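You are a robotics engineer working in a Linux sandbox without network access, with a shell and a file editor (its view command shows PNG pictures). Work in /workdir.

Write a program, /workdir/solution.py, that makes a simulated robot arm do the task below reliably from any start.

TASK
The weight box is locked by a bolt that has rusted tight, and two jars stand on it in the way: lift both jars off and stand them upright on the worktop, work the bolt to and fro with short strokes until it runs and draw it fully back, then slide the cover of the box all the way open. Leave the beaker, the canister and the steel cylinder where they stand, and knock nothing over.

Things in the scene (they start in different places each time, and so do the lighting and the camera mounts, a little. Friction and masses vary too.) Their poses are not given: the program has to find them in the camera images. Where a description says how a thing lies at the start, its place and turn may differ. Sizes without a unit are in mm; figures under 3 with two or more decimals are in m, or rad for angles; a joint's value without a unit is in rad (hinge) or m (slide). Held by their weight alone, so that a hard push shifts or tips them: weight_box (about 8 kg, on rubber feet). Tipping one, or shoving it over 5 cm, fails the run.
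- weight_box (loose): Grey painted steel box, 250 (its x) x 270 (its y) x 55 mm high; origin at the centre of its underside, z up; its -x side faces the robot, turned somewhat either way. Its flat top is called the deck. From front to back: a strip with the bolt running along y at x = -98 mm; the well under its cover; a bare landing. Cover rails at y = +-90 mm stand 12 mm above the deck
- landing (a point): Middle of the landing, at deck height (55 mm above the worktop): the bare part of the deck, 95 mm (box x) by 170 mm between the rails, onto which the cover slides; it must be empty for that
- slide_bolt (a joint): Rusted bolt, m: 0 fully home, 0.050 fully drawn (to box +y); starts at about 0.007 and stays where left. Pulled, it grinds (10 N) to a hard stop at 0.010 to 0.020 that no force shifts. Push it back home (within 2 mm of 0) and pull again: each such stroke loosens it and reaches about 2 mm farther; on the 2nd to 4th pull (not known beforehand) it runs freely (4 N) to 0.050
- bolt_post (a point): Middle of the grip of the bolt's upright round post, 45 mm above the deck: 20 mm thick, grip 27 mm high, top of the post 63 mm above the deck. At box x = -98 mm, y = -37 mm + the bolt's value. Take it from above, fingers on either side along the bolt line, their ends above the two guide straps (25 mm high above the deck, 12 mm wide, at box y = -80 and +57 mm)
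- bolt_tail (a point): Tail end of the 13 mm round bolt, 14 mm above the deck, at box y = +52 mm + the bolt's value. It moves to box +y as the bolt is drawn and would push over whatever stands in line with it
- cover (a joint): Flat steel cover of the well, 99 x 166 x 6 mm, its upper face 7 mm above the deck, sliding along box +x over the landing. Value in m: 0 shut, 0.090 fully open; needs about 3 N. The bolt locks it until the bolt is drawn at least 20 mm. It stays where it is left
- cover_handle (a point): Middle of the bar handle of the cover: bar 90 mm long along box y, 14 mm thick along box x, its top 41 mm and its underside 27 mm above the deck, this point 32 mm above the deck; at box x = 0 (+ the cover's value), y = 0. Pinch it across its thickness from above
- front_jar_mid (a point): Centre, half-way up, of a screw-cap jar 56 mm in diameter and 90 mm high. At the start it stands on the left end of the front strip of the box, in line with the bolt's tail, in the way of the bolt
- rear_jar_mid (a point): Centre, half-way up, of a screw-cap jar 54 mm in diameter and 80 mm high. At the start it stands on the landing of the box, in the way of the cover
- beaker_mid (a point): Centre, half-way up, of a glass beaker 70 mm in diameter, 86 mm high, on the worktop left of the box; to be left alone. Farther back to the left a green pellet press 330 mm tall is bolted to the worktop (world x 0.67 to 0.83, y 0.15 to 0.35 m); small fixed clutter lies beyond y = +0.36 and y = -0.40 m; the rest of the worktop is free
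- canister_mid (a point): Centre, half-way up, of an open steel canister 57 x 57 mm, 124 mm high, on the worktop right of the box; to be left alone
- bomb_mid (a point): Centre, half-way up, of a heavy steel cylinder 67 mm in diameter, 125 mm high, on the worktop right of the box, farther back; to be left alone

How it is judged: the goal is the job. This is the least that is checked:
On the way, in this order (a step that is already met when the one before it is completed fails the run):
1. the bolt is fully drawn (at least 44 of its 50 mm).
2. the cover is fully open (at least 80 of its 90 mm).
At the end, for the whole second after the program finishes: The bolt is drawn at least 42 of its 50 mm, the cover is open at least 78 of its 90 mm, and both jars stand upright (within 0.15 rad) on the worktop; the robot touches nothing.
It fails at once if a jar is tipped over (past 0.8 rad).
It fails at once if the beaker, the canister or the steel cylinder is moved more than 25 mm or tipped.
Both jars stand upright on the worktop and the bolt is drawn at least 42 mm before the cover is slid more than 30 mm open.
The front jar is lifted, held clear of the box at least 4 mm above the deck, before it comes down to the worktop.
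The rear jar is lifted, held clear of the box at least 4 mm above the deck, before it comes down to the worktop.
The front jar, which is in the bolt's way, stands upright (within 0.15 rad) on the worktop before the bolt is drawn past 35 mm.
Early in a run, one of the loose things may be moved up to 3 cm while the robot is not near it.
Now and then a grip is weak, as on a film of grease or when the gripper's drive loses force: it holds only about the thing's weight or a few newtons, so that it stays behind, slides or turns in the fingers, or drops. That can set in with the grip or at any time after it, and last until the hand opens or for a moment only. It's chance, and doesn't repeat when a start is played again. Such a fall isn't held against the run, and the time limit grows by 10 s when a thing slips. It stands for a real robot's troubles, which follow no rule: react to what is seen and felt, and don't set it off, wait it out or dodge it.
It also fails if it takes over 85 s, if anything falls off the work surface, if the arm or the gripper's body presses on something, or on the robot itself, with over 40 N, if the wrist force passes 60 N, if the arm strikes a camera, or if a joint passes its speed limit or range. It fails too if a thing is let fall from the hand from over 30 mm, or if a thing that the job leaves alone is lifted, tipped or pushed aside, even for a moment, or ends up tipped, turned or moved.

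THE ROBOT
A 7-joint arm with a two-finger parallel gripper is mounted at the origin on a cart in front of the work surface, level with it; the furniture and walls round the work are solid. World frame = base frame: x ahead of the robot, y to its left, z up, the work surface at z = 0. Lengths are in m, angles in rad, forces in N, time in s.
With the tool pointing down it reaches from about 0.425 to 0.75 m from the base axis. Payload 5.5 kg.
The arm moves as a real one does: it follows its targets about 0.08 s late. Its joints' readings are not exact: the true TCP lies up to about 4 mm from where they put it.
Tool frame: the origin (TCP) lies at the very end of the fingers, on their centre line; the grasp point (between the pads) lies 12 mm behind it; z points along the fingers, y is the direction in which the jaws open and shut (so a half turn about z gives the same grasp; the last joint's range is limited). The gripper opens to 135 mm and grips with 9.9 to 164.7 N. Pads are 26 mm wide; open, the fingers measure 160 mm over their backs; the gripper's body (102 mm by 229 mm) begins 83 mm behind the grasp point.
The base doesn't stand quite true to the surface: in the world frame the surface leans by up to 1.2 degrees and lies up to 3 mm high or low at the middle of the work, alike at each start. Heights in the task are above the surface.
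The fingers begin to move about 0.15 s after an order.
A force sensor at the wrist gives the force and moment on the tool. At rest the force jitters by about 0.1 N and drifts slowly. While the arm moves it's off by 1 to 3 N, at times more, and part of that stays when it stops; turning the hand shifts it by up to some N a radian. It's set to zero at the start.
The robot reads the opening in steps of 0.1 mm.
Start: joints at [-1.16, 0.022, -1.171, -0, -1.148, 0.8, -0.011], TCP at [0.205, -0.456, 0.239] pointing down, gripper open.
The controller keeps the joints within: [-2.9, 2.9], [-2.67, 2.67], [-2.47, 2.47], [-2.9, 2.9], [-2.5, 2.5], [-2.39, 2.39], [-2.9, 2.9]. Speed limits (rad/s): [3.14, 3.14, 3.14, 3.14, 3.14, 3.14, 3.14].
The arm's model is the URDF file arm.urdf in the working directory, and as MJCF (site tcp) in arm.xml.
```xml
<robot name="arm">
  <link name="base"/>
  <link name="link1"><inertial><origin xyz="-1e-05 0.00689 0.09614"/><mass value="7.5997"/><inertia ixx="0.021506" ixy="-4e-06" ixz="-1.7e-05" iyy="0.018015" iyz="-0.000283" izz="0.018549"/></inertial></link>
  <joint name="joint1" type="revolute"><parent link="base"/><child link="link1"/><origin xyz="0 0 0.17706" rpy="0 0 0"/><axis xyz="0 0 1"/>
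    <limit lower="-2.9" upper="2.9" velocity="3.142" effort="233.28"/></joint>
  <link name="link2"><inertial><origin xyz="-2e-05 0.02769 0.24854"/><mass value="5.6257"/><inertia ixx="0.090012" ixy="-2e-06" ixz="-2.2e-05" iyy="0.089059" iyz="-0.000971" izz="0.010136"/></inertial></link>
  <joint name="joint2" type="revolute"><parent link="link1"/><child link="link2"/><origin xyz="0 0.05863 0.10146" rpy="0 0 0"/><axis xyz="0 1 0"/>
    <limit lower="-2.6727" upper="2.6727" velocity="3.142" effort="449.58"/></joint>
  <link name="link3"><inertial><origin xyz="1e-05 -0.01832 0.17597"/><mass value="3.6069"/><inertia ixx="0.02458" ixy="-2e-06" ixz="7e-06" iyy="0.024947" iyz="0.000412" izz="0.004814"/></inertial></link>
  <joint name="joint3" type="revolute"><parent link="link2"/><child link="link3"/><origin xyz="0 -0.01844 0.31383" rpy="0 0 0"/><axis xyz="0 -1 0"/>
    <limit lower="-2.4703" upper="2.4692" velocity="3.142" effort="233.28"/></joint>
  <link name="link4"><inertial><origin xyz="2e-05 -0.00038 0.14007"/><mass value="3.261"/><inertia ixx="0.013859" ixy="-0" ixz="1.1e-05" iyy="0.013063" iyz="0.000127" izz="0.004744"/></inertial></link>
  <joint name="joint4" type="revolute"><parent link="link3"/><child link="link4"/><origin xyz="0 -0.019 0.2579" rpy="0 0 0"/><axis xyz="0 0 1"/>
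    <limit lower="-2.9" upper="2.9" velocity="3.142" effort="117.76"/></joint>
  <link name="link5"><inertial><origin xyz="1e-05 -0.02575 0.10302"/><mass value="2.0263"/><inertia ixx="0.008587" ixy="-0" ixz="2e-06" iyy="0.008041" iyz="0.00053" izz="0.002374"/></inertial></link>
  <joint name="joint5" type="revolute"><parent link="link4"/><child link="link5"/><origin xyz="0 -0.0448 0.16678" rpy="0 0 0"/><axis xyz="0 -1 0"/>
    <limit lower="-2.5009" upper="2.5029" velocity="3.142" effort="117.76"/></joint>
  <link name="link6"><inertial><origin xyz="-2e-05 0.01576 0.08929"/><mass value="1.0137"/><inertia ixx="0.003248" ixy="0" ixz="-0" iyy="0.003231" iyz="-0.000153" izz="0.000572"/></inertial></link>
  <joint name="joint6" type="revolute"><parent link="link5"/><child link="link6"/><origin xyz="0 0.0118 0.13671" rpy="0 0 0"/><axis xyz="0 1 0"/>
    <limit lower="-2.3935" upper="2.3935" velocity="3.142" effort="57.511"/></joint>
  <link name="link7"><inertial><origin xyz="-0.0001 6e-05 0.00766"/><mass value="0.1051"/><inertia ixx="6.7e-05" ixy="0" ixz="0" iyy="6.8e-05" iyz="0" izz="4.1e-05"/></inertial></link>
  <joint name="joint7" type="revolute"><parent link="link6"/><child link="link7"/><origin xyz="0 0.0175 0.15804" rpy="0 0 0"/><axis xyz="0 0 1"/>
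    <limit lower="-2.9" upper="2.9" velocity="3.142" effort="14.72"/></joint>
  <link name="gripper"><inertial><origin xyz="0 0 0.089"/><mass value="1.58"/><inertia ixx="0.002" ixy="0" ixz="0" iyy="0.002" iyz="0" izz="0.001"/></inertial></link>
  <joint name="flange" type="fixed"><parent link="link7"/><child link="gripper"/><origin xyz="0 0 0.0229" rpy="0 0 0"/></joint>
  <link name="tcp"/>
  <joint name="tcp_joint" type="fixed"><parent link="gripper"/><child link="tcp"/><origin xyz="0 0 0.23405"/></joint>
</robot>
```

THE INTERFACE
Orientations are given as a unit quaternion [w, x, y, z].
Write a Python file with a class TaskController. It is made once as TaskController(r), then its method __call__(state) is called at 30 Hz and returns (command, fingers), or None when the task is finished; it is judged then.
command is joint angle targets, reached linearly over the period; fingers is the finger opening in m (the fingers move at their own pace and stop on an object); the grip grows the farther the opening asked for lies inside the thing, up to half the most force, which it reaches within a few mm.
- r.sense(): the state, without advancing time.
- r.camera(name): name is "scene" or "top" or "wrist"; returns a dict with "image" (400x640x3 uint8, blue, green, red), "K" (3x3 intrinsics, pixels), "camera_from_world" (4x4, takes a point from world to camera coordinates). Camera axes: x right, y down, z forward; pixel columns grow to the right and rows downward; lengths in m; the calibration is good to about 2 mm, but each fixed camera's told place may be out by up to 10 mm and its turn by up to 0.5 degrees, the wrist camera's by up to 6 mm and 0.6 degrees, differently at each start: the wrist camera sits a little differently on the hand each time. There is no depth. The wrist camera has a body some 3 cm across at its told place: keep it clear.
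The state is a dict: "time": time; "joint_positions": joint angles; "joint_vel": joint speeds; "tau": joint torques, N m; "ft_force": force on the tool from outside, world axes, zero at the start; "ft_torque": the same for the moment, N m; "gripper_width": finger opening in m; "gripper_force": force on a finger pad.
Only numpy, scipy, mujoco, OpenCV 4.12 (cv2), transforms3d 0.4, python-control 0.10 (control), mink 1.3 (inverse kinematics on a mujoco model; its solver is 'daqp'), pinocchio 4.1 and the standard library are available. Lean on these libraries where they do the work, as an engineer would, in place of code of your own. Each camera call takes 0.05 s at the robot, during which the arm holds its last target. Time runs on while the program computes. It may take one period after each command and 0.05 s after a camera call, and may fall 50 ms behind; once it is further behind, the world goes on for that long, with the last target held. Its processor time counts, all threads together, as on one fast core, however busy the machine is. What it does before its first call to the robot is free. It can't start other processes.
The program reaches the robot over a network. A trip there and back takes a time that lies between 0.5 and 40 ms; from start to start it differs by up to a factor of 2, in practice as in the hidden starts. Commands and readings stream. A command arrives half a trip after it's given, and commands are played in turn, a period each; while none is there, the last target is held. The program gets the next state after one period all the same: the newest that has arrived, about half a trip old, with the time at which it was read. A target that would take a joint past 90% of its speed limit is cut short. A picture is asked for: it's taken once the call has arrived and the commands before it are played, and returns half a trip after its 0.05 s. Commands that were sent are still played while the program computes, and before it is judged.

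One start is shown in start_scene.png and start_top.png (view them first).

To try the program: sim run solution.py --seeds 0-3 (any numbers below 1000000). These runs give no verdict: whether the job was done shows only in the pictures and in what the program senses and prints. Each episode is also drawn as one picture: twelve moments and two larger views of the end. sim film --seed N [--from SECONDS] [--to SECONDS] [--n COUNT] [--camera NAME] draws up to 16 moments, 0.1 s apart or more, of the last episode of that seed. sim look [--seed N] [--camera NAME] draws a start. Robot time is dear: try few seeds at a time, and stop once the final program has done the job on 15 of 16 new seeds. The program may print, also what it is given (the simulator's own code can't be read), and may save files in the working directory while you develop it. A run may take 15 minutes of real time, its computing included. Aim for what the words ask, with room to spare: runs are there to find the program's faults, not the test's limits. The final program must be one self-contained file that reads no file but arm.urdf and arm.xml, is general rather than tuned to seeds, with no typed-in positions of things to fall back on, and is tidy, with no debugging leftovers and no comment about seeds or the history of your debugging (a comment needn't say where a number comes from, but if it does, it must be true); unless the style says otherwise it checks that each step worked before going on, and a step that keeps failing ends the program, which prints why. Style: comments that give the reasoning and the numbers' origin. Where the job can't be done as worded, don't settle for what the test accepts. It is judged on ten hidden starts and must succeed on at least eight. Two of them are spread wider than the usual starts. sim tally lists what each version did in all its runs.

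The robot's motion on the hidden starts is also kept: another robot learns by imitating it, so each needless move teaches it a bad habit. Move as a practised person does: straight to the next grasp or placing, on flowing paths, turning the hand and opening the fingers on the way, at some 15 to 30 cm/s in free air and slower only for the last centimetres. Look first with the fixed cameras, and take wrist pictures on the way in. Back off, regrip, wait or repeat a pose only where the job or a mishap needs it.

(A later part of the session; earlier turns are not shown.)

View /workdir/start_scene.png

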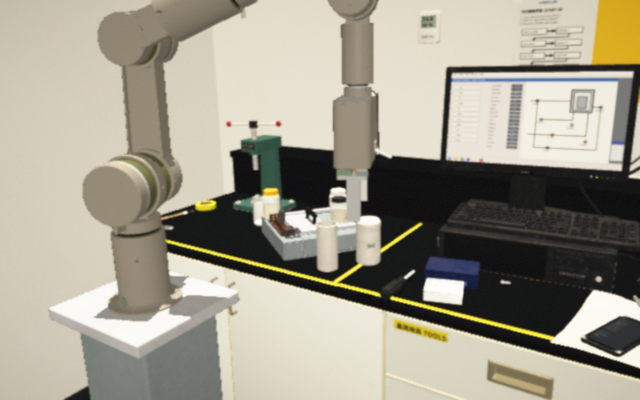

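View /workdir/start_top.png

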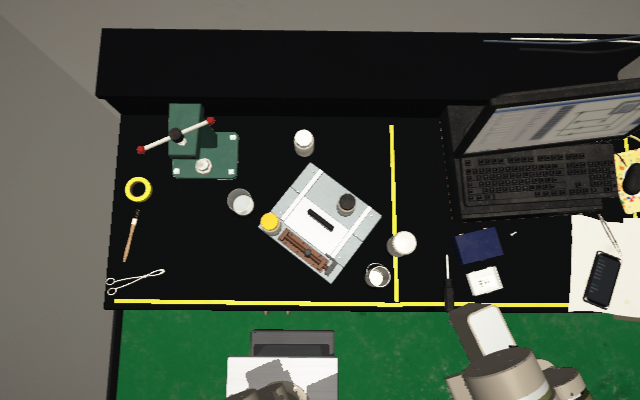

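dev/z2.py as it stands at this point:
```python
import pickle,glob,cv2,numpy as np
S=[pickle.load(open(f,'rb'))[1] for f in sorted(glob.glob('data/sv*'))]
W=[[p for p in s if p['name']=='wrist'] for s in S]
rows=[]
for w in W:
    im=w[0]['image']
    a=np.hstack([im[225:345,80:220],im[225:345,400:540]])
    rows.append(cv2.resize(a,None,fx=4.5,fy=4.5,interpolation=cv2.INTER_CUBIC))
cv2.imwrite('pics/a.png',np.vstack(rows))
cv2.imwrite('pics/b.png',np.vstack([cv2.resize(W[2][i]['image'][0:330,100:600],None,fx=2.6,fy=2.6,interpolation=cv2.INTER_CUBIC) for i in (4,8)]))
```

```bash
cd /workdir; cat > solution.py <<'E'
"""Clear two jars off the weight box, work its rusted bolt free and slide its cover open.

The top camera gives the layout. The wrist camera, calibrated on the fingertips, gives each grasp
on the way in. The wrist force finds the worktop and the stops of bolt and cover, and the finger
opening tells when a grip has failed. Lengths are in m, angles in rad, forces in N. A hand pose is
(x, y, z, yaw) of the fingertips, pointing down; yaw is the heading of the camera's side of the hand.
"""
from dataclasses import dataclass

import cv2
import mink
import mujoco
import numpy as np

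cv2.setNumThreads(1)  # processor time counts over all threads

DT = 1 / 30
UP = np.array([0.0, 0.0, 1.0])

# The box in its own frame, from the task's description.
DECK = 0.055
BOX_HALF = np.array([0.125, 0.135])
POST_HOME = np.array([-0.098, -0.037])
POST_TOP, POST_THICK = DECK + 0.063, 0.020
BOLT_START, BOLT_TRAVEL = 0.007, 0.050
BAR_Z, BAR_THICK = DECK + 0.034, 0.014
COVER_TRAVEL = 0.090
# Read off wrist pictures: x and y extent of the rusty plate under the bolt.
PLATE_X, PLATE_Y = (-0.118, -0.078), (-0.091, 0.066)

# The bench's fixed furniture and the bystanders' heights, from the task's description.
PRESS_CENTRE, PRESS_HALF = np.array([0.75, 0.25]), np.array([0.08, 0.10])
CLUTTER_LEFT, CLUTTER_RIGHT = 0.36, -0.40
BEAKER_HEIGHT, STEEL_HEIGHT = 0.086, 0.125
# Read off top pictures: the worktop's front edge and the upstand at its back.
BENCH_FRONT, BENCH_BACK = 0.33, 0.86

CRUISE = 0.28      # m/s in free air
TURN_RATE = 1.6    # rad/s, half the joints' limit
RAMP = 0.35        # s to reach a stroke's speed
LAG = 0.14         # s from a command to its showing in the state: servo, period and network
TRIES = 4          # of any one step, before giving up


class Failure(Exception):
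    """A step that cannot be made to work."""


@dataclass
class Jar:
    name: str
    radius: float
    height: float
    cap_radius: float       # measured in wrist pictures
    grip: float             # fingertips above the jar's base: the pads hold it above its middle
    yellow_cap: bool        # otherwise black
    base: np.ndarray = None  # centre of its underside, as last seen


CAP_DEPTH = 0.012


# ---------------------------------------------------------------------------- geometry

def rigid(v):
    """Transform from a shift and a rotation vector."""
    T = np.eye(4)
    T[:3, :3] = cv2.Rodrigues(np.array(v[3:6], float))[0]
    T[:3, 3] = v[:3]
    return T


def apply(T, points):
    return np.asarray(points) @ T[:3, :3].T + T[:3, 3]


def heading(T):
    return np.arctan2(T[1, 0], T[0, 0])


def block(xs, ys, zs):
    return np.array([(x, y, z) for x in xs for y in ys for z in zs])


def circle(n):
    a = np.linspace(0, 2 * np.pi, n, endpoint=False)
    return np.c_[np.cos(a), np.sin(a), np.zeros(n)]


def cylinder(base, radius, low, high):
    return np.vstack([base + radius * circle(24) + z * UP for z in (low, high)])


def rectangle_distance(offset, half):
    return np.linalg.norm(np.maximum(np.abs(offset) - half, 0), axis=-1)


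def box_distance(box, xy):
    return rectangle_distance((xy - box[:2, 3]) @ box[:2, :2], BOX_HALF)


def level(box, xy, height):
    """The point over xy at a height above the worktop, whose lean is that of the box on it."""
    return np.r_[xy, box[2, 3] + height - box[:2, 2] @ (xy - box[:2, 3])]


# ---------------------------------------------------------------------------- vision

def fill_hull(image, points, value):
    hull = cv2.convexHull(np.round(points * 8).astype(np.int32))
    cv2.fillConvexPoly(image, hull, value, shift=3)


class View:
    """A calibrated picture, split into channels that tell materials apart even in hard shadow."""

    def __init__(self, image, K, camera_from_world):
        self.K, self.C = K, camera_from_world
        self.eye = np.linalg.inv(self.C)[:3, 3]
        b, g, r = cv2.split(image.astype(np.float32))
        self.light = (b + g + r) / 3
        self.white = np.minimum(np.minimum(b, g), r)
        self.rust = (r - g) / (r + g + 30)
        self.yellow = (np.minimum(r, g) - b) / (g + b + 30)

    def pixels(self, points):
        q = apply(self.C, points) @ self.K.T
        return q[..., :2] / q[..., 2:]

    def hide(self, solids):
        """Mark as unknown (NaN) what convex solids cover."""
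        mask = np.zeros(self.light.shape, np.uint8)
        for corners in solids:
            fill_hull(mask, self.pixels(corners), 1)
        for channel in (self.light, self.white, self.rust, self.yellow):
            channel[mask > 0] = np.nan


class Plan:
    """A view redrawn on a level square grid: columns along world x, rows along world y."""

    def __init__(self, view, centre, half, cell):
        self.view, self.centre, self.cell, self.n = view, np.array(centre), cell, int(half / cell)
        x, y, z = self.centre - np.array([1, 1, 0]) * self.n * cell
        self.H = view.K @ view.C[:3] @ np.array([[cell, 0, x], [0, cell, y], [0, 0, z], [0, 0, 1]])

    def warp(self, channel):
        return cv2.warpPerspective(channel, self.H, (2 * self.n + 1,) * 2, borderValue=np.nan,
                                   flags=cv2.INTER_LINEAR | cv2.WARP_INVERSE_MAP)

    def draw(self, solids, n):
        """Template, n cells to either side, of (corners, value) solids as the camera sees them."""
        image, eye = np.zeros((2 * n + 1,) * 2, np.float32), self.view.eye
        for corners, value in solids:
            seen = eye + (corners - eye) * (self.centre[2] - eye[2]) / (corners[:, 2:] - eye[2])
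            fill_hull(image, (seen - self.centre)[:, :2] / self.cell + n, value)
        return image

    def match(self, feature, template):
        """Best score of a template and the shift that gives it. Unknown cells count as nothing."""
        score = cv2.matchTemplate(np.nan_to_num(feature), template, cv2.TM_CCORR)
        _, best, _, at = cv2.minMaxLoc(score)
        return best, (np.array(at) - score.shape[0] // 2) * self.cell


def edge(a, b, outward, step):
    """Samples along a straight edge, as rows of (point, tangent, outward direction)."""
    a, b = np.array(a, float), np.array(b, float)
    length = np.linalg.norm(b - a)
    n = round(length / step)
    points = a + (b - a) * ((np.arange(n) + 0.5) / n)[:, None]
    return np.hstack([points, np.tile(np.r_[(b - a) / length, outward], (n, 1))])


def find_steps(outlines, uv, normal, reach):
    """For each sample, the offset in pixels along its normal of the best step of the right kind."""
    k = np.arange(-reach - 3, reach + 4)
    lines = (uv[:, None] + normal[:, None] * k[:, None]).astype(np.float32)
    ends = np.cumsum([len(samples) for _, _, samples in outlines])[:-1]
    slope, right = [], []
    for (channel, test, _), line in zip(outlines, np.split(lines, ends)):
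        profile = cv2.remap(channel, line, None, cv2.INTER_LINEAR, borderValue=np.nan)
        slope.append(np.nan_to_num(np.abs(profile[:, :-2] - profile[:, 2:])))
        right.append(test(profile[:, :-6], profile[:, 6:]))
    slope, k, rows = np.vstack(slope), k[3:-3], np.arange(len(uv))
    mid = slope[:, 2:-2]
    is_step = np.vstack(right) & (mid >= slope[:, 1:-3]) & (mid >= slope[:, 3:-1])
    score = is_step * np.sqrt(mid) * np.exp(-0.5 * (k / reach) ** 2)
    at = score.argmax(1)
    peak = slope[rows[:, None], at[:, None] + np.arange(5)]
    peak = np.maximum(peak - 0.4 * peak[:, 2:3], 0) + 1e-9
    return k[at] + peak @ np.arange(-2, 3) / peak.sum(1), score[rows, at] > 0


def fit_edges(view, pose, outlines, sigma, reaches):
    """Move a rigid model onto the picture's edges; returns its pose and how many samples agree.

    An outline is (channel, test of the values inside and outside the edge, samples). sigma is the
    doubt about the given pose, in its own axes; reaches are the search widths in pixels, per pass.
    """
    points, tangent, outward = np.hsplit(np.vstack([samples for _, _, samples in outlines]), 3)
    prior, x = np.diag(1 / np.square(sigma)), np.zeros(6)

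    def project(x, nudge=0.0):
        return view.pixels(apply(pose @ rigid(x), points + 1e-3 * nudge))

    for reach in reaches:
        uv = project(x)
        normal = (project(x, tangent) - uv)[:, ::-1] * [1, -1]
        normal /= np.linalg.norm(normal, axis=1, keepdims=True)
        normal *= np.sign(((project(x, outward) - uv) * normal).sum(1, keepdims=True))
        offset, found = find_steps(outlines, uv, normal, reach)
        J = np.stack([((project(x + e) - uv) * normal).sum(1) / 1e-5 for e in 1e-5 * np.eye(6)], 1)
        dx = np.zeros(6)
        # Ever stricter reweighting sheds the samples that caught a shadow or a neighbour. Their
        # errors are not independent, so each counts as good to 2 pixels only.
        for scale in np.maximum(reach * np.array([1, 0.5, 0.3, 0.3]), 1.0):
            weight = found / (1 + ((offset - J @ dx) / scale) ** 2) ** 2 / 2.0 ** 2
            dx = np.linalg.solve(J.T @ (J * weight[:, None]) + prior, J.T @ (weight * offset) - prior @ x)
        x = x + dx
    return pose @ rigid(x), int((found & (np.abs(offset - J @ dx) < 1.5)).sum())


class WristCamera:
    """The wrist camera's told mount may be 6 mm out, but it sees the pads, whose place is known."""

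    def __init__(self, shot, tool, width):
        told = shot["camera_from_world"] @ tool
        view, h = View(shot["image"], shot["K"], told), width / 2
        pads = [edge(*(np.array(line) * (1, side, 1)), 0.001) for side in (1, -1) for line in (
            ((-0.011, h, 0), (0.011, h, 0), (0, -1, 0)),                     # end of the 26 mm pad
            ((-0.013, h, -0.002), (-0.013, h, -0.026), (-1, 0, 0)),          # its far side
            ((0.013, h + 0.003, 0), (0.013, h + 0.009, 0), (1, 0, 0)))]      # the finger's near corner
        outline = (view.white, lambda a, b: (a > 1.4 * b) & (a > b + 25), np.vstack(pads))
        error, hits = fit_edges(view, np.eye(4), [outline], [0.004] * 3 + [0.005] * 3, (14, 6, 3))
        if hits < 50:
            print("fingertips not made out: using the wrist camera's told mount")
            error = np.eye(4)
        self.camera_from_tool = told @ error
        self.correction = self.camera_from_tool @ np.linalg.inv(told)

    def view(self, shot, width):
        """A corrected view with the hand's own parts hidden, and the tool's pose at that moment."""
        view, h = View(shot["image"], shot["K"], self.correction @ shot["camera_from_world"]), width / 2
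        tool = np.linalg.inv(view.C) @ self.camera_from_tool
        hand = [block((-0.05, 0.021), (-0.15, 0.15), (-0.095,))]
        for s in (1, -1):
            hand.append(block((-0.015, 0.016), (s * (h - 0.002), s * (h + 0.015)), (0.002, -0.09)))
            hand.append(block((-0.05, 0.017), (s * (h + 0.008), s * 0.15), (-0.068, -0.095)))
        view.hide([apply(tool, part) for part in hand])
        return view, tool


def search_box(view, guess, span, turns, cover):
    """Rough pose of the box: light on the black worktop, with a dark handle and a rusty plate."""
    cell, n = 0.004, 60
    plan = Plan(view, apply(guess, DECK * UP), n * cell + span, cell)
    feature = np.dstack([np.clip((plan.warp(view.light) - 65) / 15, -1, 1),
                         np.clip((plan.warp(view.rust) - 0.12) / 0.04, 0, 1)])

    def outline(margin, zs):
        return block(*np.outer(BOX_HALF + margin, (-1, 1)), zs)

    light = [(outline(0.02, (0, DECK)), -1), (outline(0, (0, DECK)), 1), (outline(-0.02, (DECK,)), 0),
             (block((cover - 0.007, cover + 0.007), (-0.045, 0.045), (BAR_Z,)), -2)]
    rust = [(block(PLATE_X, PLATE_Y, (DECK + 0.008,)), 3)]
    tried = []
    for turn in turns:
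        pose = guess @ rigid([0, 0, 0, 0, 0, turn])
        layers = [plan.draw([(apply(pose, c), v) for c, v in solids], n) for solids in (light, rust)]
        score, shift = plan.match(feature, np.dstack(layers))
        pose[:2, 3] += shift
        tried.append((score, pose))
    return max(tried, key=lambda t: t[0])[1]


def bar_outline(view, box, cover):
    """The two long sides of the round, dark handle bar against the light cover."""
    centre = np.array([cover, 0, BAR_Z])
    sight = apply(np.linalg.inv(box), view.eye) - centre
    across = np.array([sight[2], 0, -sight[0]]) / np.hypot(sight[0], sight[2])
    sides = [edge(c - (0, 0.028, 0), c + (0, 0.028, 0), out, 0.004)
             for out in (across, -across) for c in [centre + out * BAR_THICK / 2]]
    return view.light, lambda a, b: (b > 1.5 * a) & (a < 110), np.vstack(sides)


def fit_box(view, pose, sigma, reaches, cover):
    eye, (hx, hy) = apply(np.linalg.inv(pose), view.eye), BOX_HALF
    walls, plate = [], []
    for s, x in zip((-1, 1), PLATE_X):
        # Where a wall faces the camera, the outline is its lower edge, just above the feet.
        z = 0.003 if s * eye[0] > hx else DECK
        walls.append(edge((s * hx, -hy, z), (s * hx, hy, z), (s, 0, 0), 0.005))
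        z = 0.003 if s * eye[1] > hy else DECK
        walls.append(edge((-hx, s * hy, z), (hx, s * hy, z), (0, s, 0), 0.005))
        z = DECK if s * (eye[0] - x) > 0 else DECK + 0.003
        plate.append(edge((x, PLATE_Y[0] + 0.02, z), (x, PLATE_Y[1] - 0.02, z), (s, 0, 0), 0.005))
    return fit_edges(view, pose, [
        (view.light, lambda a, b: (a > 1.4 * b + 5) & (b < 70), np.vstack(walls)),
        (view.rust, lambda a, b: (a > 0.11) & (b < a - 0.08), np.vstack(plate)),
        bar_outline(view, pose, cover)], sigma, reaches)


def search_jar(view, jar, base, span):
    """Rough place of a jar standing at the level of base, within span of it: by its cap."""
    cell, n = 0.002, 25
    plan = Plan(view, base + jar.height * UP, n * cell + span, cell)
    if jar.yellow_cap:
        # Amber, where the tape on the worktop is lemon.
        feature = np.clip((plan.warp(view.yellow) - 0.25) / 0.1, -1, 1)
    else:
        # Darker than jar and deck, yet lighter than the worktop.
        light = plan.warp(view.light)
        worktop = np.nanpercentile(view.light[::4, ::4], 15)
        feature = np.clip(np.minimum((115 - light) / 20, (light - worktop - 8) / 12), -1, 1)
    low, high = jar.height - CAP_DEPTH, jar.height
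    template = plan.draw([(cylinder(base, jar.cap_radius + 0.008, low, high), -1),
                          (cylinder(base, jar.cap_radius, low, high), 1)], n)
    return base + np.r_[plan.match(feature.astype(np.float32), template)[1], 0]


def fit_cap(view, jar, base, sigma, reaches):
    """Fit the outline of the cap; returns the jar's base and the share of the outline that agrees."""
    out = circle(48)
    z = np.where(out @ (view.eye - base) > jar.cap_radius, jar.height - CAP_DEPTH, jar.height)
    samples = np.hstack([jar.cap_radius * out + np.outer(z, UP), np.cross(UP, out), out])
    if jar.yellow_cap:
        outline = (view.yellow, lambda a, b: (a > 0.3) & (b < a - 0.2), samples)
    else:
        outline = (view.light, lambda a, b: (a < 115) & ((b > 1.3 * a + 5) | (a > 1.4 * b + 5)), samples)
    pose, hits = fit_edges(view, rigid(np.r_[base, 0, 0, 0]), [outline], [*sigma, 1e-5, 1e-5, 1e-5], reaches)
    return pose[:3, 3], hits / len(samples)


def find_jar(view, jar, base, span, reaches=(6, 3, 3)):
    return fit_cap(view, jar, search_jar(view, jar, base, span), (0.01, 0.01, 1e-4), reaches)


def find_bystanders(view, box, jars):
    """Ground cells, as rows of (x, y), of everything else that stands on the worktop.

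    A cell is taken if it looks light both low down and 70 mm up, which undoes the parallax.
    """
    own = [apply(box, block(*np.outer(BOX_HALF + 0.008, (-1, 1)), (0, DECK + 0.012)))]
    view.hide(own + [cylinder(jar.base, jar.radius + 0.008, 0, jar.height) for jar in jars])
    taken = True
    for z in (0.01, 0.07):
        plan = Plan(view, ((BENCH_FRONT + BENCH_BACK) / 2, 0, z), 0.40, 0.005)
        white = plan.warp(view.white)  # the yellow tape is dark in this channel
        taken = taken & (white > np.nanpercentile(white, 30) + 40) & (plan.warp(view.yellow) < 0.2)
    taken = cv2.morphologyEx(taken.astype(np.uint8), cv2.MORPH_OPEN, np.ones((3, 3), np.uint8))
    cells = (np.argwhere(taken)[:, ::-1] - plan.n) * plan.cell + plan.centre[:2]
    return cells[(cells[:, 0] > BENCH_FRONT) & (cells[:, 0] < BENCH_BACK)]


# ---------------------------------------------------------------------------- where to put a jar

def distance_map(cells):
    """A function giving the distance from points (..., 2) to the nearest of the cells."""
    cell, corner, size = 0.005, np.array([0.1, -0.6]), 240

    def index(xy):
        ij = np.clip(np.round((xy - corner) / cell).astype(int), 0, size - 1)
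        return ij[..., 0], ij[..., 1]

    free = np.ones((size, size), np.uint8)
    free[index(cells)] = 0
    distance = np.minimum(cv2.distanceTransform(free, cv2.DIST_L2, 5) * cell, 1.0)
    return lambda xy: distance[index(xy)]


def hand_points(xy, yaw, offsets):
    """Points (..., len(offsets), 2) of a hand, from offsets (to the camera's side, along the jaws)."""
    c, s = np.cos(yaw)[..., None], np.sin(yaw)[..., None]
    u, v = np.transpose(offsets)
    return xy[..., None, :] + np.stack([c * u + s * v, s * u - c * v], -1)


# Discs of BODY_RADIUS that cover the gripper's 102 x 229 mm body, and one that covers the camera.
BODY, CAMERA, BODY_RADIUS = [(0, -0.07), (0, 0), (0, 0.07)], [(0.06, 0)], 0.062
YAWS = np.radians(np.arange(-90, 91, 15))  # turns of the hand that are tried, from its natural one


def natural_yaw(xy):
    """The last joint at mid-range, the camera on the robot's side of the hand."""
    return np.pi + np.arctan2(xy[..., 1], xy[..., 0])


def furniture_gap(xy, yaw):
    """Room between the hand and what is too tall to pass over: press, back wall and computer."""
    p = hand_points(xy, yaw, BODY + CAMERA)
    gap = np.minimum(rectangle_distance(p - PRESS_CENTRE, PRESS_HALF),
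                     np.minimum(BENCH_BACK - p[..., 0], p[..., 1] - CLUTTER_RIGHT))
    return gap.min(-1) - BODY_RADIUS


def shortfall(gap, wanted):
    """Cost, in metres of detour, of less room than is wanted: mild at first, prohibitive near none."""
    return np.square(np.maximum(1 - gap / wanted, 0))


def grasp_yaw(xy):
    yaws = natural_yaw(xy) + YAWS
    return yaws[np.argmin(0.03 * np.abs(YAWS) + shortfall(furniture_gap(xy, yaws), 0.02))]


def choose_spot(jar, yaw, other, box, bystanders, onward):
    """Where to stand a jar that is held at yaw: (xy, yaw there, height of its base on the way).

    Short, low carries are preferred, as a jar that slips then falls least. 45 mm is wanted round
    the bystanders, because they may have been moved by 30 mm since they were seen.
    """
    spots = block(np.arange(BENCH_FRONT + 0.07, BENCH_BACK, 0.015),
                  np.arange(CLUTTER_RIGHT + 0.06, CLUTTER_LEFT - 0.05, 0.015), (0,))[:, :2]
    reach = np.linalg.norm(spots, axis=1)
    spots = spots[(reach > 0.435) & (reach < 0.74) & (box_distance(box, spots) > jar.radius + 0.015)]
    local = (bystanders - box[:2, 3]) @ box[:2, :2]
    is_beaker = (local[:, 1] > BOX_HALF[1]) & (local[:, 0] < BOX_HALF[0])
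    to_beaker, to_steel = distance_map(bystanders[is_beaker]), distance_map(bystanders[~is_beaker])

    def to_other(p):
        return np.linalg.norm(p - other.base[:2], axis=-1) - other.radius

    def to_loose(p):
        return np.minimum(np.minimum(to_beaker(p), to_steel(p)), to_other(p) + 0.015)

    # 40 mm over the deck clears the 12 mm rails even if the jar has sunk in the fingers.
    path = jar.base[:2] + (spots[:, None] - jar.base[:2]) * np.linspace(0, 1, 25)[:, None]
    on_box = (path - box[:2, 3]) @ box[:2, :2]
    other_top = other.base[2] + other.height - box[2, 3]
    height = np.full(len(spots), DECK + 0.040)
    for gap, wanted, top in (
            (to_beaker(path), 0.045, BEAKER_HEIGHT), (to_steel(path), 0.045, STEEL_HEIGHT),
            (to_other(path), 0.030, other_top),
            (rectangle_distance(on_box, (BAR_THICK / 2, 0.045)), 0.010, BAR_Z + BAR_THICK / 2),
            (rectangle_distance(on_box - POST_HOME, (0.02, 0.10)), 0.004, DECK + 0.025),
            (rectangle_distance(on_box - POST_HOME, (0.01, 0.02)), 0.020, POST_TOP)):
        height = np.where(gap.min(1) < jar.radius + wanted, np.maximum(height, top + 0.028), height)

    xy, yaws = spots[:, None], natural_yaw(spots)[:, None] + YAWS
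    fingers, finger_radius = hand_points(xy, yaws, [(0, -0.05), (0, 0.05)]), 0.016
    body = hand_points(xy, yaws, BODY)
    to_tall = np.minimum(to_steel(body), to_other(body) if other_top > 0.12 else 1.0)
    rooms = [(to_loose(xy) - jar.radius, 0.045), (box_distance(box, xy) - jar.radius, 0.030),
             (to_loose(fingers).min(-1) - finger_radius, 0.045),
             (box_distance(box, fingers).min(-1) - finger_radius, 0.025),
             (to_tall.min(-1) - BODY_RADIUS, 0.030), (furniture_gap(xy, yaws), 0.030)]
    cost = sum(3 * shortfall(gap, wanted) for gap, wanted in rooms)
    for end, weight in ((np.r_[jar.base[:2], yaw], 1.0), (onward, 0.5)):
        cost += weight * (np.linalg.norm(xy - end[:2], axis=-1) + 0.04 * np.abs(yaws - end[2]))
        for u in (0.33, 0.67):
            cost += 3 * shortfall(furniture_gap(xy + u * (end[:2] - xy), yaws + u * (end[2] - yaws)), 0.015)
    cost += 4 * height[:, None]
    i, j = np.unravel_index(np.argmin(cost), cost.shape)
    if min(np.broadcast_to(gap, cost.shape)[i, j] for gap, _ in rooms) < 0.005:
        raise Failure(f"no free place on the worktop for the {jar.name}")
    return spots[i], yaws[i, j], height[i]


# ---------------------------------------------------------------------------- motion

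class Arm:
    """Kinematics. The spare joint is spent on staying near the starting posture, elbow up."""

    def __init__(self):
        model = mujoco.MjModel.from_xml_path("arm.xml")
        self.commanded, self.measured = mink.Configuration(model), mink.Configuration(model)
        self.reach = mink.FrameTask("tcp", "site", position_cost=1.0, orientation_cost=0.5)
        self.posture = mink.PostureTask(model, np.array([0, 1, 2, 20, 1, 1, 0]) * 1e-3)
        self.limits = [mink.ConfigurationLimit(model, min_distance_from_limits=0.05)]

    def start(self, q):
        self.commanded.update(q)
        self.posture.set_target(q)

    def tool(self, q):
        self.measured.update(q)
        return self.measured.get_transform_frame_to_world("tcp", "site").as_matrix()

    def joints(self, pose):
        c, s = np.cos(pose[3]), np.sin(pose[3])
        rotation = mink.SO3.from_matrix(np.array([[c, s, 0], [s, -c, 0], [0, 0, -1]]))
        self.reach.set_target(mink.SE3.from_rotation_and_translation(rotation, pose[:3]))
        for _ in range(2):
            step = mink.solve_ik(self.commanded, [self.reach, self.posture], 1.0, "daqp", limits=self.limits)
            self.commanded.integrate_inplace(step, 1.0)
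        return self.commanded.q.copy()


class Path:
    """The commanded hand pose as a sum of smooth strokes; strokes that overlap round the corners."""

    def __init__(self, pose):
        self.stop_at(pose)

    def stop_at(self, pose):
        self.pose, self.strokes = np.array(pose, float), []

    @property
    def goal(self):
        return self.pose + sum(stroke.sum(0) for stroke in self.strokes)

    @property
    def time_left(self):
        return max(map(len, self.strokes), default=0) * DT

    def add(self, delta, speed=CRUISE, ramp=RAMP):
        """Begin a stroke now: a pulse of constant speed, smoothed by a bell as long as the ramp."""
        duration = max(np.linalg.norm(delta[:3]) / speed, abs(delta[3]) / TURN_RATE, 0.1)
        profile = np.convolve(np.ones(round(duration / DT)), np.hanning(round(ramp / DT) + 2)[1:-1])
        self.strokes.append(np.outer(profile / profile.sum(), delta))

    def to(self, goal, **pace):
        self.add(goal - self.goal, **pace)

    def rise(self, height, **pace):
        self.add(np.array([0, 0, height, 0.0]), **pace)

    def step(self):
        self.pose = self.pose + sum(stroke[0] for stroke in self.strokes)
        self.strokes = [stroke[1:] for stroke in self.strokes if len(stroke) > 1]
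        return self.pose


# ---------------------------------------------------------------------------- the job

class TaskController:
    """The job is one generator; each of its yields lets one control period pass."""

    def __init__(self, r):
        self.arm = Arm()
        self.r = r
        self.front = Jar("front jar", 0.028, 0.090, 0.024, 0.042, yellow_cap=True)
        self.rear = Jar("rear jar", 0.027, 0.080, 0.022, 0.036, yellow_cap=False)
        self.bolt, self.cover = BOLT_START, 0.0
        self.level_known = False
        self.state = self.tool = self.path = self.fingers = None
        self.camera = self.box = self.bystanders = None
        self.job = self.run()

    def __call__(self, state):
        self.state = state
        self.tool = self.arm.tool(state["joint_positions"])
        try:
            next(self.job)
        except StopIteration:
            return None
        except Failure as failure:
            print(f"stopped at {state['time']:.1f} s: {failure}")
            return None
        return self.arm.joints(self.path.step()), self.fingers

    def run(self):
        self.arm.start(self.state["joint_positions"])
        self.path = Path(np.r_[self.tip, heading(self.tool) % (2 * np.pi)])
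        self.fingers = self.width
        self.survey()
        # The rear jar first: the front jar then leaves the hand close to the bolt.
        yield from self.clear_jar(self.rear, self.front, lambda: self.jar_pose(self.front))
        yield from self.clear_jar(self.front, self.rear, self.post_pose)
        yield from self.free_bolt()
        yield from self.open_cover()
        print(f"done at {self.state['time']:.1f} s: bolt {self.bolt * 1e3:.0f} mm, cover {self.cover * 1e3:.0f} mm")

    # ------------------------------------------------------------ sensing

    @property
    def tip(self):
        return self.tool[:3, 3]

    @property
    def width(self):
        return self.state["gripper_width"]

    @property
    def force(self):
        return self.state["ft_force"]

    def survey(self):
        """Find everything from the start pose, where the arm hides nothing from the top camera."""
        self.camera = WristCamera(self.r.camera("wrist"), self.tool, self.width)
        for _ in range(TRIES):
            shot = self.r.camera("top")
            view = View(shot["image"], shot["K"], shot["camera_from_world"])
            middle = rigid([(BENCH_FRONT + BENCH_BACK) / 2, 0, 0, 0, 0, 0])
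            box = search_box(view, middle, 0.22, np.radians(np.arange(-63, 64, 7)), 0.0)
            self.box, hits = fit_box(view, box, [0.02, 0.02, 1e-4, 1e-4, 1e-4, 0.1], (6, 3, 2), 0.0)
            # Each jar is looked for on its part of the deck: the strip's left end, the landing.
            self.front.base, front = find_jar(view, self.front, apply(self.box, (-0.095, 0.10, DECK)), 0.05, (3, 2))
            self.rear.base, rear = find_jar(view, self.rear, apply(self.box, (0.08, 0, DECK)), 0.07, (3, 2))
            if hits > 120 and min(front, rear) > 0.4:
                self.bystanders = find_bystanders(view, self.box, (self.front, self.rear))
                return
        raise Failure("the box and its jars are not to be made out from the top camera")

    def wrist_view(self):
        return self.camera.view(self.r.camera("wrist"), self.width)

    def see_box(self, view):
        """Refit the box. It may have been moved, but the worktop's height and lean stay."""
        dz, lean = (0.001, 0.003) if self.level_known else (0.005, 0.012)
        rough = search_box(view, self.box, 0.06, (-0.1, 0.0, 0.1), self.cover)
        box, hits = fit_box(view, rough, [0.02, 0.02, dz, lean, lean, 0.1], (12, 6, 3, 3), self.cover)
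        if hits < 70:
            return False
        for jar in (self.front, self.rear):
            if self.on_box(jar):
                jar.base = apply(box @ np.linalg.inv(self.box), jar.base)
        if not self.level_known:
            # The top camera's error, up to 20 mm, is common to the box and its neighbours.
            self.bystanders = self.bystanders + (box - self.box)[:2, 3]
        self.box, self.level_known = box, True
        return True

    def on_box(self, jar):
        return jar.base[2] > self.box[2, 3] + DECK / 2

    def see_jar(self, view, jar, span=0.045):
        """Look for a jar near its last place, standing on the deck or on the worktop."""
        seen = []
        for height in (DECK, 0.0):
            base, share = find_jar(view, jar, level(self.box, jar.base[:2], height), span)
            if share > 0.4 and (box_distance(self.box, base[:2]) == 0) == (height == DECK):
                seen.append((share, level(self.box, base[:2], height)))
        if seen:
            jar.base = max(seen, key=lambda s: s[0])[1]
        return bool(seen)

    def sag(self, jar):
        """How far a jar has sunk in the fingers, by its cap; infinite if that is out of sight."""
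        view, tool = self.wrist_view()
        held = tool[:3, 3] - jar.grip * UP
        fits = [fit_cap(view, jar, held - sunk * UP, (0.001, 0.001, 0.01), (6, 3)) for sunk in (0, 0.01, 0.02)]
        base, share = max(fits, key=lambda fit: fit[1])
        return held[2] - base[2] if share > 0.2 else np.inf

    # ------------------------------------------------------------ moves

    def wait(self, seconds):
        for _ in range(round(seconds / DT)):
            yield

    def follow(self, time_left=0.0, until=lambda: False):
        """Go on until the path has that much time left; True if the condition cut it short."""
        while self.path.time_left > time_left + 1e-6:
            if until():
                return True
            yield
        return False

    def halt(self):
        """Hold the hand where it is, which is some way behind where it was told to be."""
        self.path.stop_at(np.r_[self.tip, self.path.pose[3]])

    def close_on(self, opening):
        """Close the fingers and wait for them to come to rest."""
        self.fingers = opening
        yield from self.wait(0.2)
        for _ in range(45):
            before = self.width
            yield
            if before - self.width < 0.0002:
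                return

    def let_go(self, opening):
        """Open the fingers, and wait only until they are clear of what they held."""
        clear, self.fingers = min(self.width + 0.008, opening - 0.002), opening
        for _ in range(45):
            yield
            if self.width > clear:
                return
        raise Failure("the fingers do not open")

    def back_off(self, top, height):
        """Rise to a height, returning as soon as the fingertips have passed the top of a thing."""
        self.path.rise(max(height, top + 0.025) - self.path.goal[2])
        yield from self.follow(until=lambda: self.path.pose[2] > top)

    def approach(self, what, target, see, hover, opening):
        """Fly to a grasp by way of a point above it, correcting both from wrist pictures.

        target() is the grasp as best known; see(view) improves it and tells whether it could.
        """
        def over():
            pose = target()
            return np.r_[pose[:2], hover, pose[3]]

        self.path.to(over())
        self.fingers = opening
        if not self.level_known:
            # An early look takes out the top camera's error while there is still way to make.
            yield from self.follow(0.75)
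            self.see_box(self.wrist_view()[0])
            self.path.to(over(), ramp=0.5)
        for _ in range(TRIES):
            yield from self.follow(0.2)
            if not see(self.wrist_view()[0]):
                yield from self.wait(0.4)  # let the picture's blur die down
                continue
            miss = np.linalg.norm((over() - self.path.goal)[:2])
            self.path.to(over(), ramp=0.3)
            if miss < 0.012:
                return
        raise Failure(f"the wrist camera cannot place the {what}")

    def descend(self, pose):
        """Come down round a thing; False if a finger lands on something instead."""
        bias, drop = self.force[2], self.path.goal[2] - pose[2]
        self.path.rise(-drop, speed=0.16, ramp=0.45)
        if (yield from self.follow(0.1, until=lambda: self.force[2] - bias > 12)):
            self.halt()
            self.path.rise(drop / 2)
            yield from self.follow()
            return False
        return True

    def push(self, direction, limit, pace, resistance, bias, lost):
        """Slide along a direction until something resists: "stop", "lost" or, at limit, "free".

        pace(s) is the speed wanted s along the way. Across the motion the hand yields to the
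        force, so that an error in the direction cannot build up against a guide.
        """
        self.path.stop_at(self.path.goal)
        gone = speed = 0.0
        while gone < limit:
            force = self.force - bias
            along = force @ direction
            if lost() or -along > resistance:
                self.halt()
                return "lost" if lost() else "stop"
            speed += np.clip(pace(gone) - speed, -0.5 * DT, 0.5 * DT)
            gone += speed * DT
            across = force - along * direction
            give = 0.0003 * (across - np.clip(across, -3, 3))  # m/s per N beyond the sensor's error
            self.path.pose[:3] += (speed * direction + give) * DT
            yield
        return "free"

    # ------------------------------------------------------------ jars

    def jar_pose(self, jar):
        return np.r_[jar.base + jar.grip * UP, grasp_yaw(jar.base[:2])]

    def clear_jar(self, jar, other, onward):
        """Take a jar off the box and stand it on the worktop; onward() is the grasp that follows."""
        # 25 mm above the taller jar on the deck is above everything but the furniture.
        opening, hover = 2 * jar.radius + 0.032, DECK + self.front.height + 0.025

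        def see(view):
            self.see_box(view)
            return self.see_jar(view, jar)

        for _ in range(TRIES):
            yaw = self.jar_pose(jar)[3]
            yield from self.approach(jar.name, lambda: np.r_[jar.base, yaw], see, hover, opening)
            if not self.on_box(jar):
                return  # it slipped from the hand, and has landed upright on the worktop
            if not (yield from self.descend(self.jar_pose(jar))):
                continue
            # Asking for less than the cap's width gives the full grip, and shows a slip at once.
            yield from self.close_on(jar.cap_radius)
            if abs(self.width - 2 * jar.radius) < 0.004:
                spot = choose_spot(jar, yaw, other, self.box, self.bystanders, onward()[[0, 1, 3]])
                yield from self.carry(jar, *spot)
            yield from self.let_go(opening)
            standing = self.see_jar(self.wrist_view()[0], jar, 0.02)
            yield from self.back_off(jar.base[2] + jar.height, hover)
            if standing and not self.on_box(jar):
                return
            print(f"the {jar.name} slipped at {self.state['time']:.1f} s")
        raise Failure(f"the {jar.name} cannot be carried off the box")

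    def carry(self, jar, xy, yaw, height):
        """Lift, carry and lower a held jar. On a slip it is set down where it is, if still held."""
        grip = self.width

        def slipping():
            return self.width < grip - 0.002

        # Straight up first: fingers that move sideways round a jar left behind would tip it over.
        self.path.rise(height - DECK, speed=0.2)
        yield from self.follow(0.1)
        sag = self.sag(jar)
        if sag < 0.008 and not slipping():
            self.path.to(np.r_[level(self.box, xy, height + jar.grip), yaw], speed=0.25)
            if (yield from self.follow(0.2, until=slipping)):
                self.path.stop_at(self.path.pose)
                yield from self.wait(0.25)
            sag = self.sag(jar)
        here = self.path.goal[:2]
        jar.base = level(self.box, here, DECK if box_distance(self.box, here) == 0 else 0.0)

        def dropped():
            return self.width < 2 * jar.cap_radius - 0.008

        if dropped():
            return
        # Quickly to 6 mm short of where it should touch, then by feel.
        gap = self.path.goal[2] - jar.grip - jar.base[2]
        quick = max(gap - min(sag, jar.height - jar.grip) - 0.006, 0.0)
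        yield from self.follow(0.1)
        bias = self.force.copy()
        self.path.rise(-quick, speed=0.18)
        yield from self.follow(0.1, until=dropped)
        yield from self.push(-UP, gap - quick + 0.008, lambda s: 0.018, 5.0, bias, dropped)

    # ------------------------------------------------------------ bolt and cover

    def post_pose(self):
        """Jaws along the bolt, fingertips 9 mm above the guide straps."""
        point = apply(self.box, np.r_[POST_HOME + (0, self.bolt), DECK + 0.034])
        return np.r_[point, heading(self.box) + np.pi]

    def bar_pose(self):
        """Jaws across the bar, fingertips 12 mm above the cover, the camera away from the press."""
        return np.r_[apply(self.box, (self.cover, 0, DECK + 0.019)), heading(self.box) + 1.5 * np.pi]

    def pinch(self, thickness, axis):
        """Close on a part that may not give way, letting the hand centre itself on it instead.

        Returns the force sensor's reading at rest, or None if the part is not between the pads.
        """
        self.fingers = thickness + 0.008
        yield from self.follow()
        yield from self.wait(0.2)
        bias = self.force.copy()
        for _ in range(45):
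            self.fingers = max(self.fingers - 0.03 * DT, thickness - 0.003)
            along = (self.force - bias) @ axis
            self.path.pose[:3] += 0.0006 * (along - np.clip(along, -2, 2)) * axis * DT
            yield
            if self.state["gripper_force"] > 15 and self.width < thickness + 0.002:
                break
        self.fingers = thickness - 0.003
        return bias if abs(self.width - thickness) < 0.0025 else None

    def free_bolt(self):
        opening, hover = POST_THICK + 0.026, STEEL_HEIGHT + 0.025
        for _ in range(TRIES):
            yield from self.approach("bolt", self.post_pose, self.see_box, hover, opening)
            if not (yield from self.descend(self.post_pose())):
                continue
            drawn = False
            for _ in range(TRIES):
                bias = yield from self.pinch(POST_THICK, self.box[:3, 1])
                if bias is None:
                    break
                drawn = yield from self.work_bolt(bias)
                if drawn:
                    break
                print(f"the grip on the bolt gave way at {self.state['time']:.1f} s")
                yield from self.let_go(opening + 0.01)
                self.path.to(self.post_pose())
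                yield from self.follow()
            yield from self.let_go(opening)
            yield from self.back_off(POST_TOP, 0.0)
            if drawn:
                return
        raise Failure("no hold on the bolt's post")

    def work_bolt(self, bias):
        """Pull to the stop and push home until the bolt runs right back; False if the grip fails."""
        axis, grip = self.box[:3, 1], self.width
        home = self.tip @ axis - self.bolt
        creep, firm = 0.012, 20.0  # twice the 10 N of grinding
        stop = self.bolt  # the way is known to be free this far

        def lost():
            return self.width > grip + 0.003 or self.width < grip - 0.004

        def pull_pace(s):
            at = self.bolt + s
            if stop + 0.008 < at and 0.024 < at < BOLT_TRAVEL - 0.010:
                return 0.06
            return 0.04 if at < stop - 0.002 else creep

        def push_pace(s):
            return 0.04 if self.bolt - s > 0.004 else creep

        for _ in range(8):
            for sign, pace, span in ((1, pull_pace, BOLT_TRAVEL), (-1, push_pace, 0.0)):
                end = yield from self.push(sign * axis, abs(span - self.bolt) + 0.012, pace, firm, bias, lost)
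                self.bolt = self.tip @ axis - home
                if end != "stop":
                    # The post lies against the finger that was pushing it.
                    self.bolt = np.clip(self.bolt - sign * (self.width - grip) / 2, 0, BOLT_TRAVEL)
                    return False
                if sign < 0:
                    home, stop, self.bolt = home + self.bolt, stop - self.bolt, 0.0
                elif self.bolt > BOLT_TRAVEL - 0.003:
                    return True
                else:
                    stop = self.bolt
        raise Failure("the bolt does not come free")

    def open_cover(self):
        opening, hover = BAR_THICK + 0.026, POST_TOP + 0.025
        for _ in range(TRIES):
            yield from self.approach("cover's handle", self.bar_pose, self.see_box, hover, opening)
            if not (yield from self.descend(self.bar_pose())):
                continue
            axis = self.box[:3, 0]
            bias = yield from self.pinch(BAR_THICK, axis)
            if bias is not None:
                grip, start, left = self.width, self.tip @ axis, COVER_TRAVEL - self.cover
                end = yield from self.push(axis, left + 0.010, lambda s: 0.12 if s < left - 0.020 else 0.015,
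                                           14.0, bias, lambda: abs(self.width - grip) > 0.004)
                self.cover += self.tip @ axis - start - max(self.width - grip, 0) / 2
            yield from self.let_go(opening)
            yield from self.back_off(BAR_Z + BAR_THICK, hover)
            if bias is not None and self.cover > COVER_TRAVEL - 0.005:
                yield from self.follow()
                return
        raise Failure("the cover does not slide open")
E
cat > dev/common.py <<'E'
import sys,pickle,glob,time,cv2,numpy as np
sys.path.insert(0,'/workdir')
import solution as S
np.set_printoptions(precision=1,suppress=True,linewidth=170)
arm=S.Arm()
def show(T): return np.r_[T[:3,3]*1e3,np.degrees([T[0,2],T[1,2],np.arctan2(T[1,0],T[0,0])])]
def dots(im,v,P,col,z):
    for a in v.pixels(P): cv2.circle(im,tuple(((a+.5)*z).astype(int).tolist()),1,col,-1)
E
cat > dev/t3.py <<'E'
from common import *
SV=[pickle.load(open(f,'rb'))[1] for f in sorted(glob.glob('data/sv*'))]
class R:
    def __init__(s,p): s.p=p
    def camera(s,n): return s.p[{'top':0,'wrist':2}[n]]
ims=[]
for s in SV:
    c=S.TaskController(R(s));t=time.time();c(s[2]['st']);print('t',time.time()-t,show(c.box),c.front.base*1e3,c.rear.base*1e3)
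    for i,p in enumerate([p for p in s if p['name']=='wrist'][1:],1):
        v,tool=c.camera.view(p,p['st']['gripper_width']);c.see_box(v)
        o=[]
        im=cv2.resize(p['image'],None,fx=2,fy=2)
        for j in (c.front,c.rear):
            b,sh=S.find_jar(v,j,j.base,.045); b2,sh2=S.fit_cap(v,j,b,(.01,.01,.03),(6,3,3))
            o+=[b*1e3,round(sh,2),b2*1e3,round(sh2,2)]
            dots(im,v,S.cylinder(b,j.cap_radius,j.height-S.CAP_DEPTH,j.height),(0,0,255),2);dots(im,v,S.cylinder(b,j.radius,0,j.height-.025),(255,0,0),2)
        print(i,*o)
        if i in(4,6): ims.append(im[:680,200:1150])
cv2.imwrite('pics/a.png',np.vstack([np.hstack(ims[i:i+2]) for i in (0,2,4)]))
E
python dev/t3.py
```

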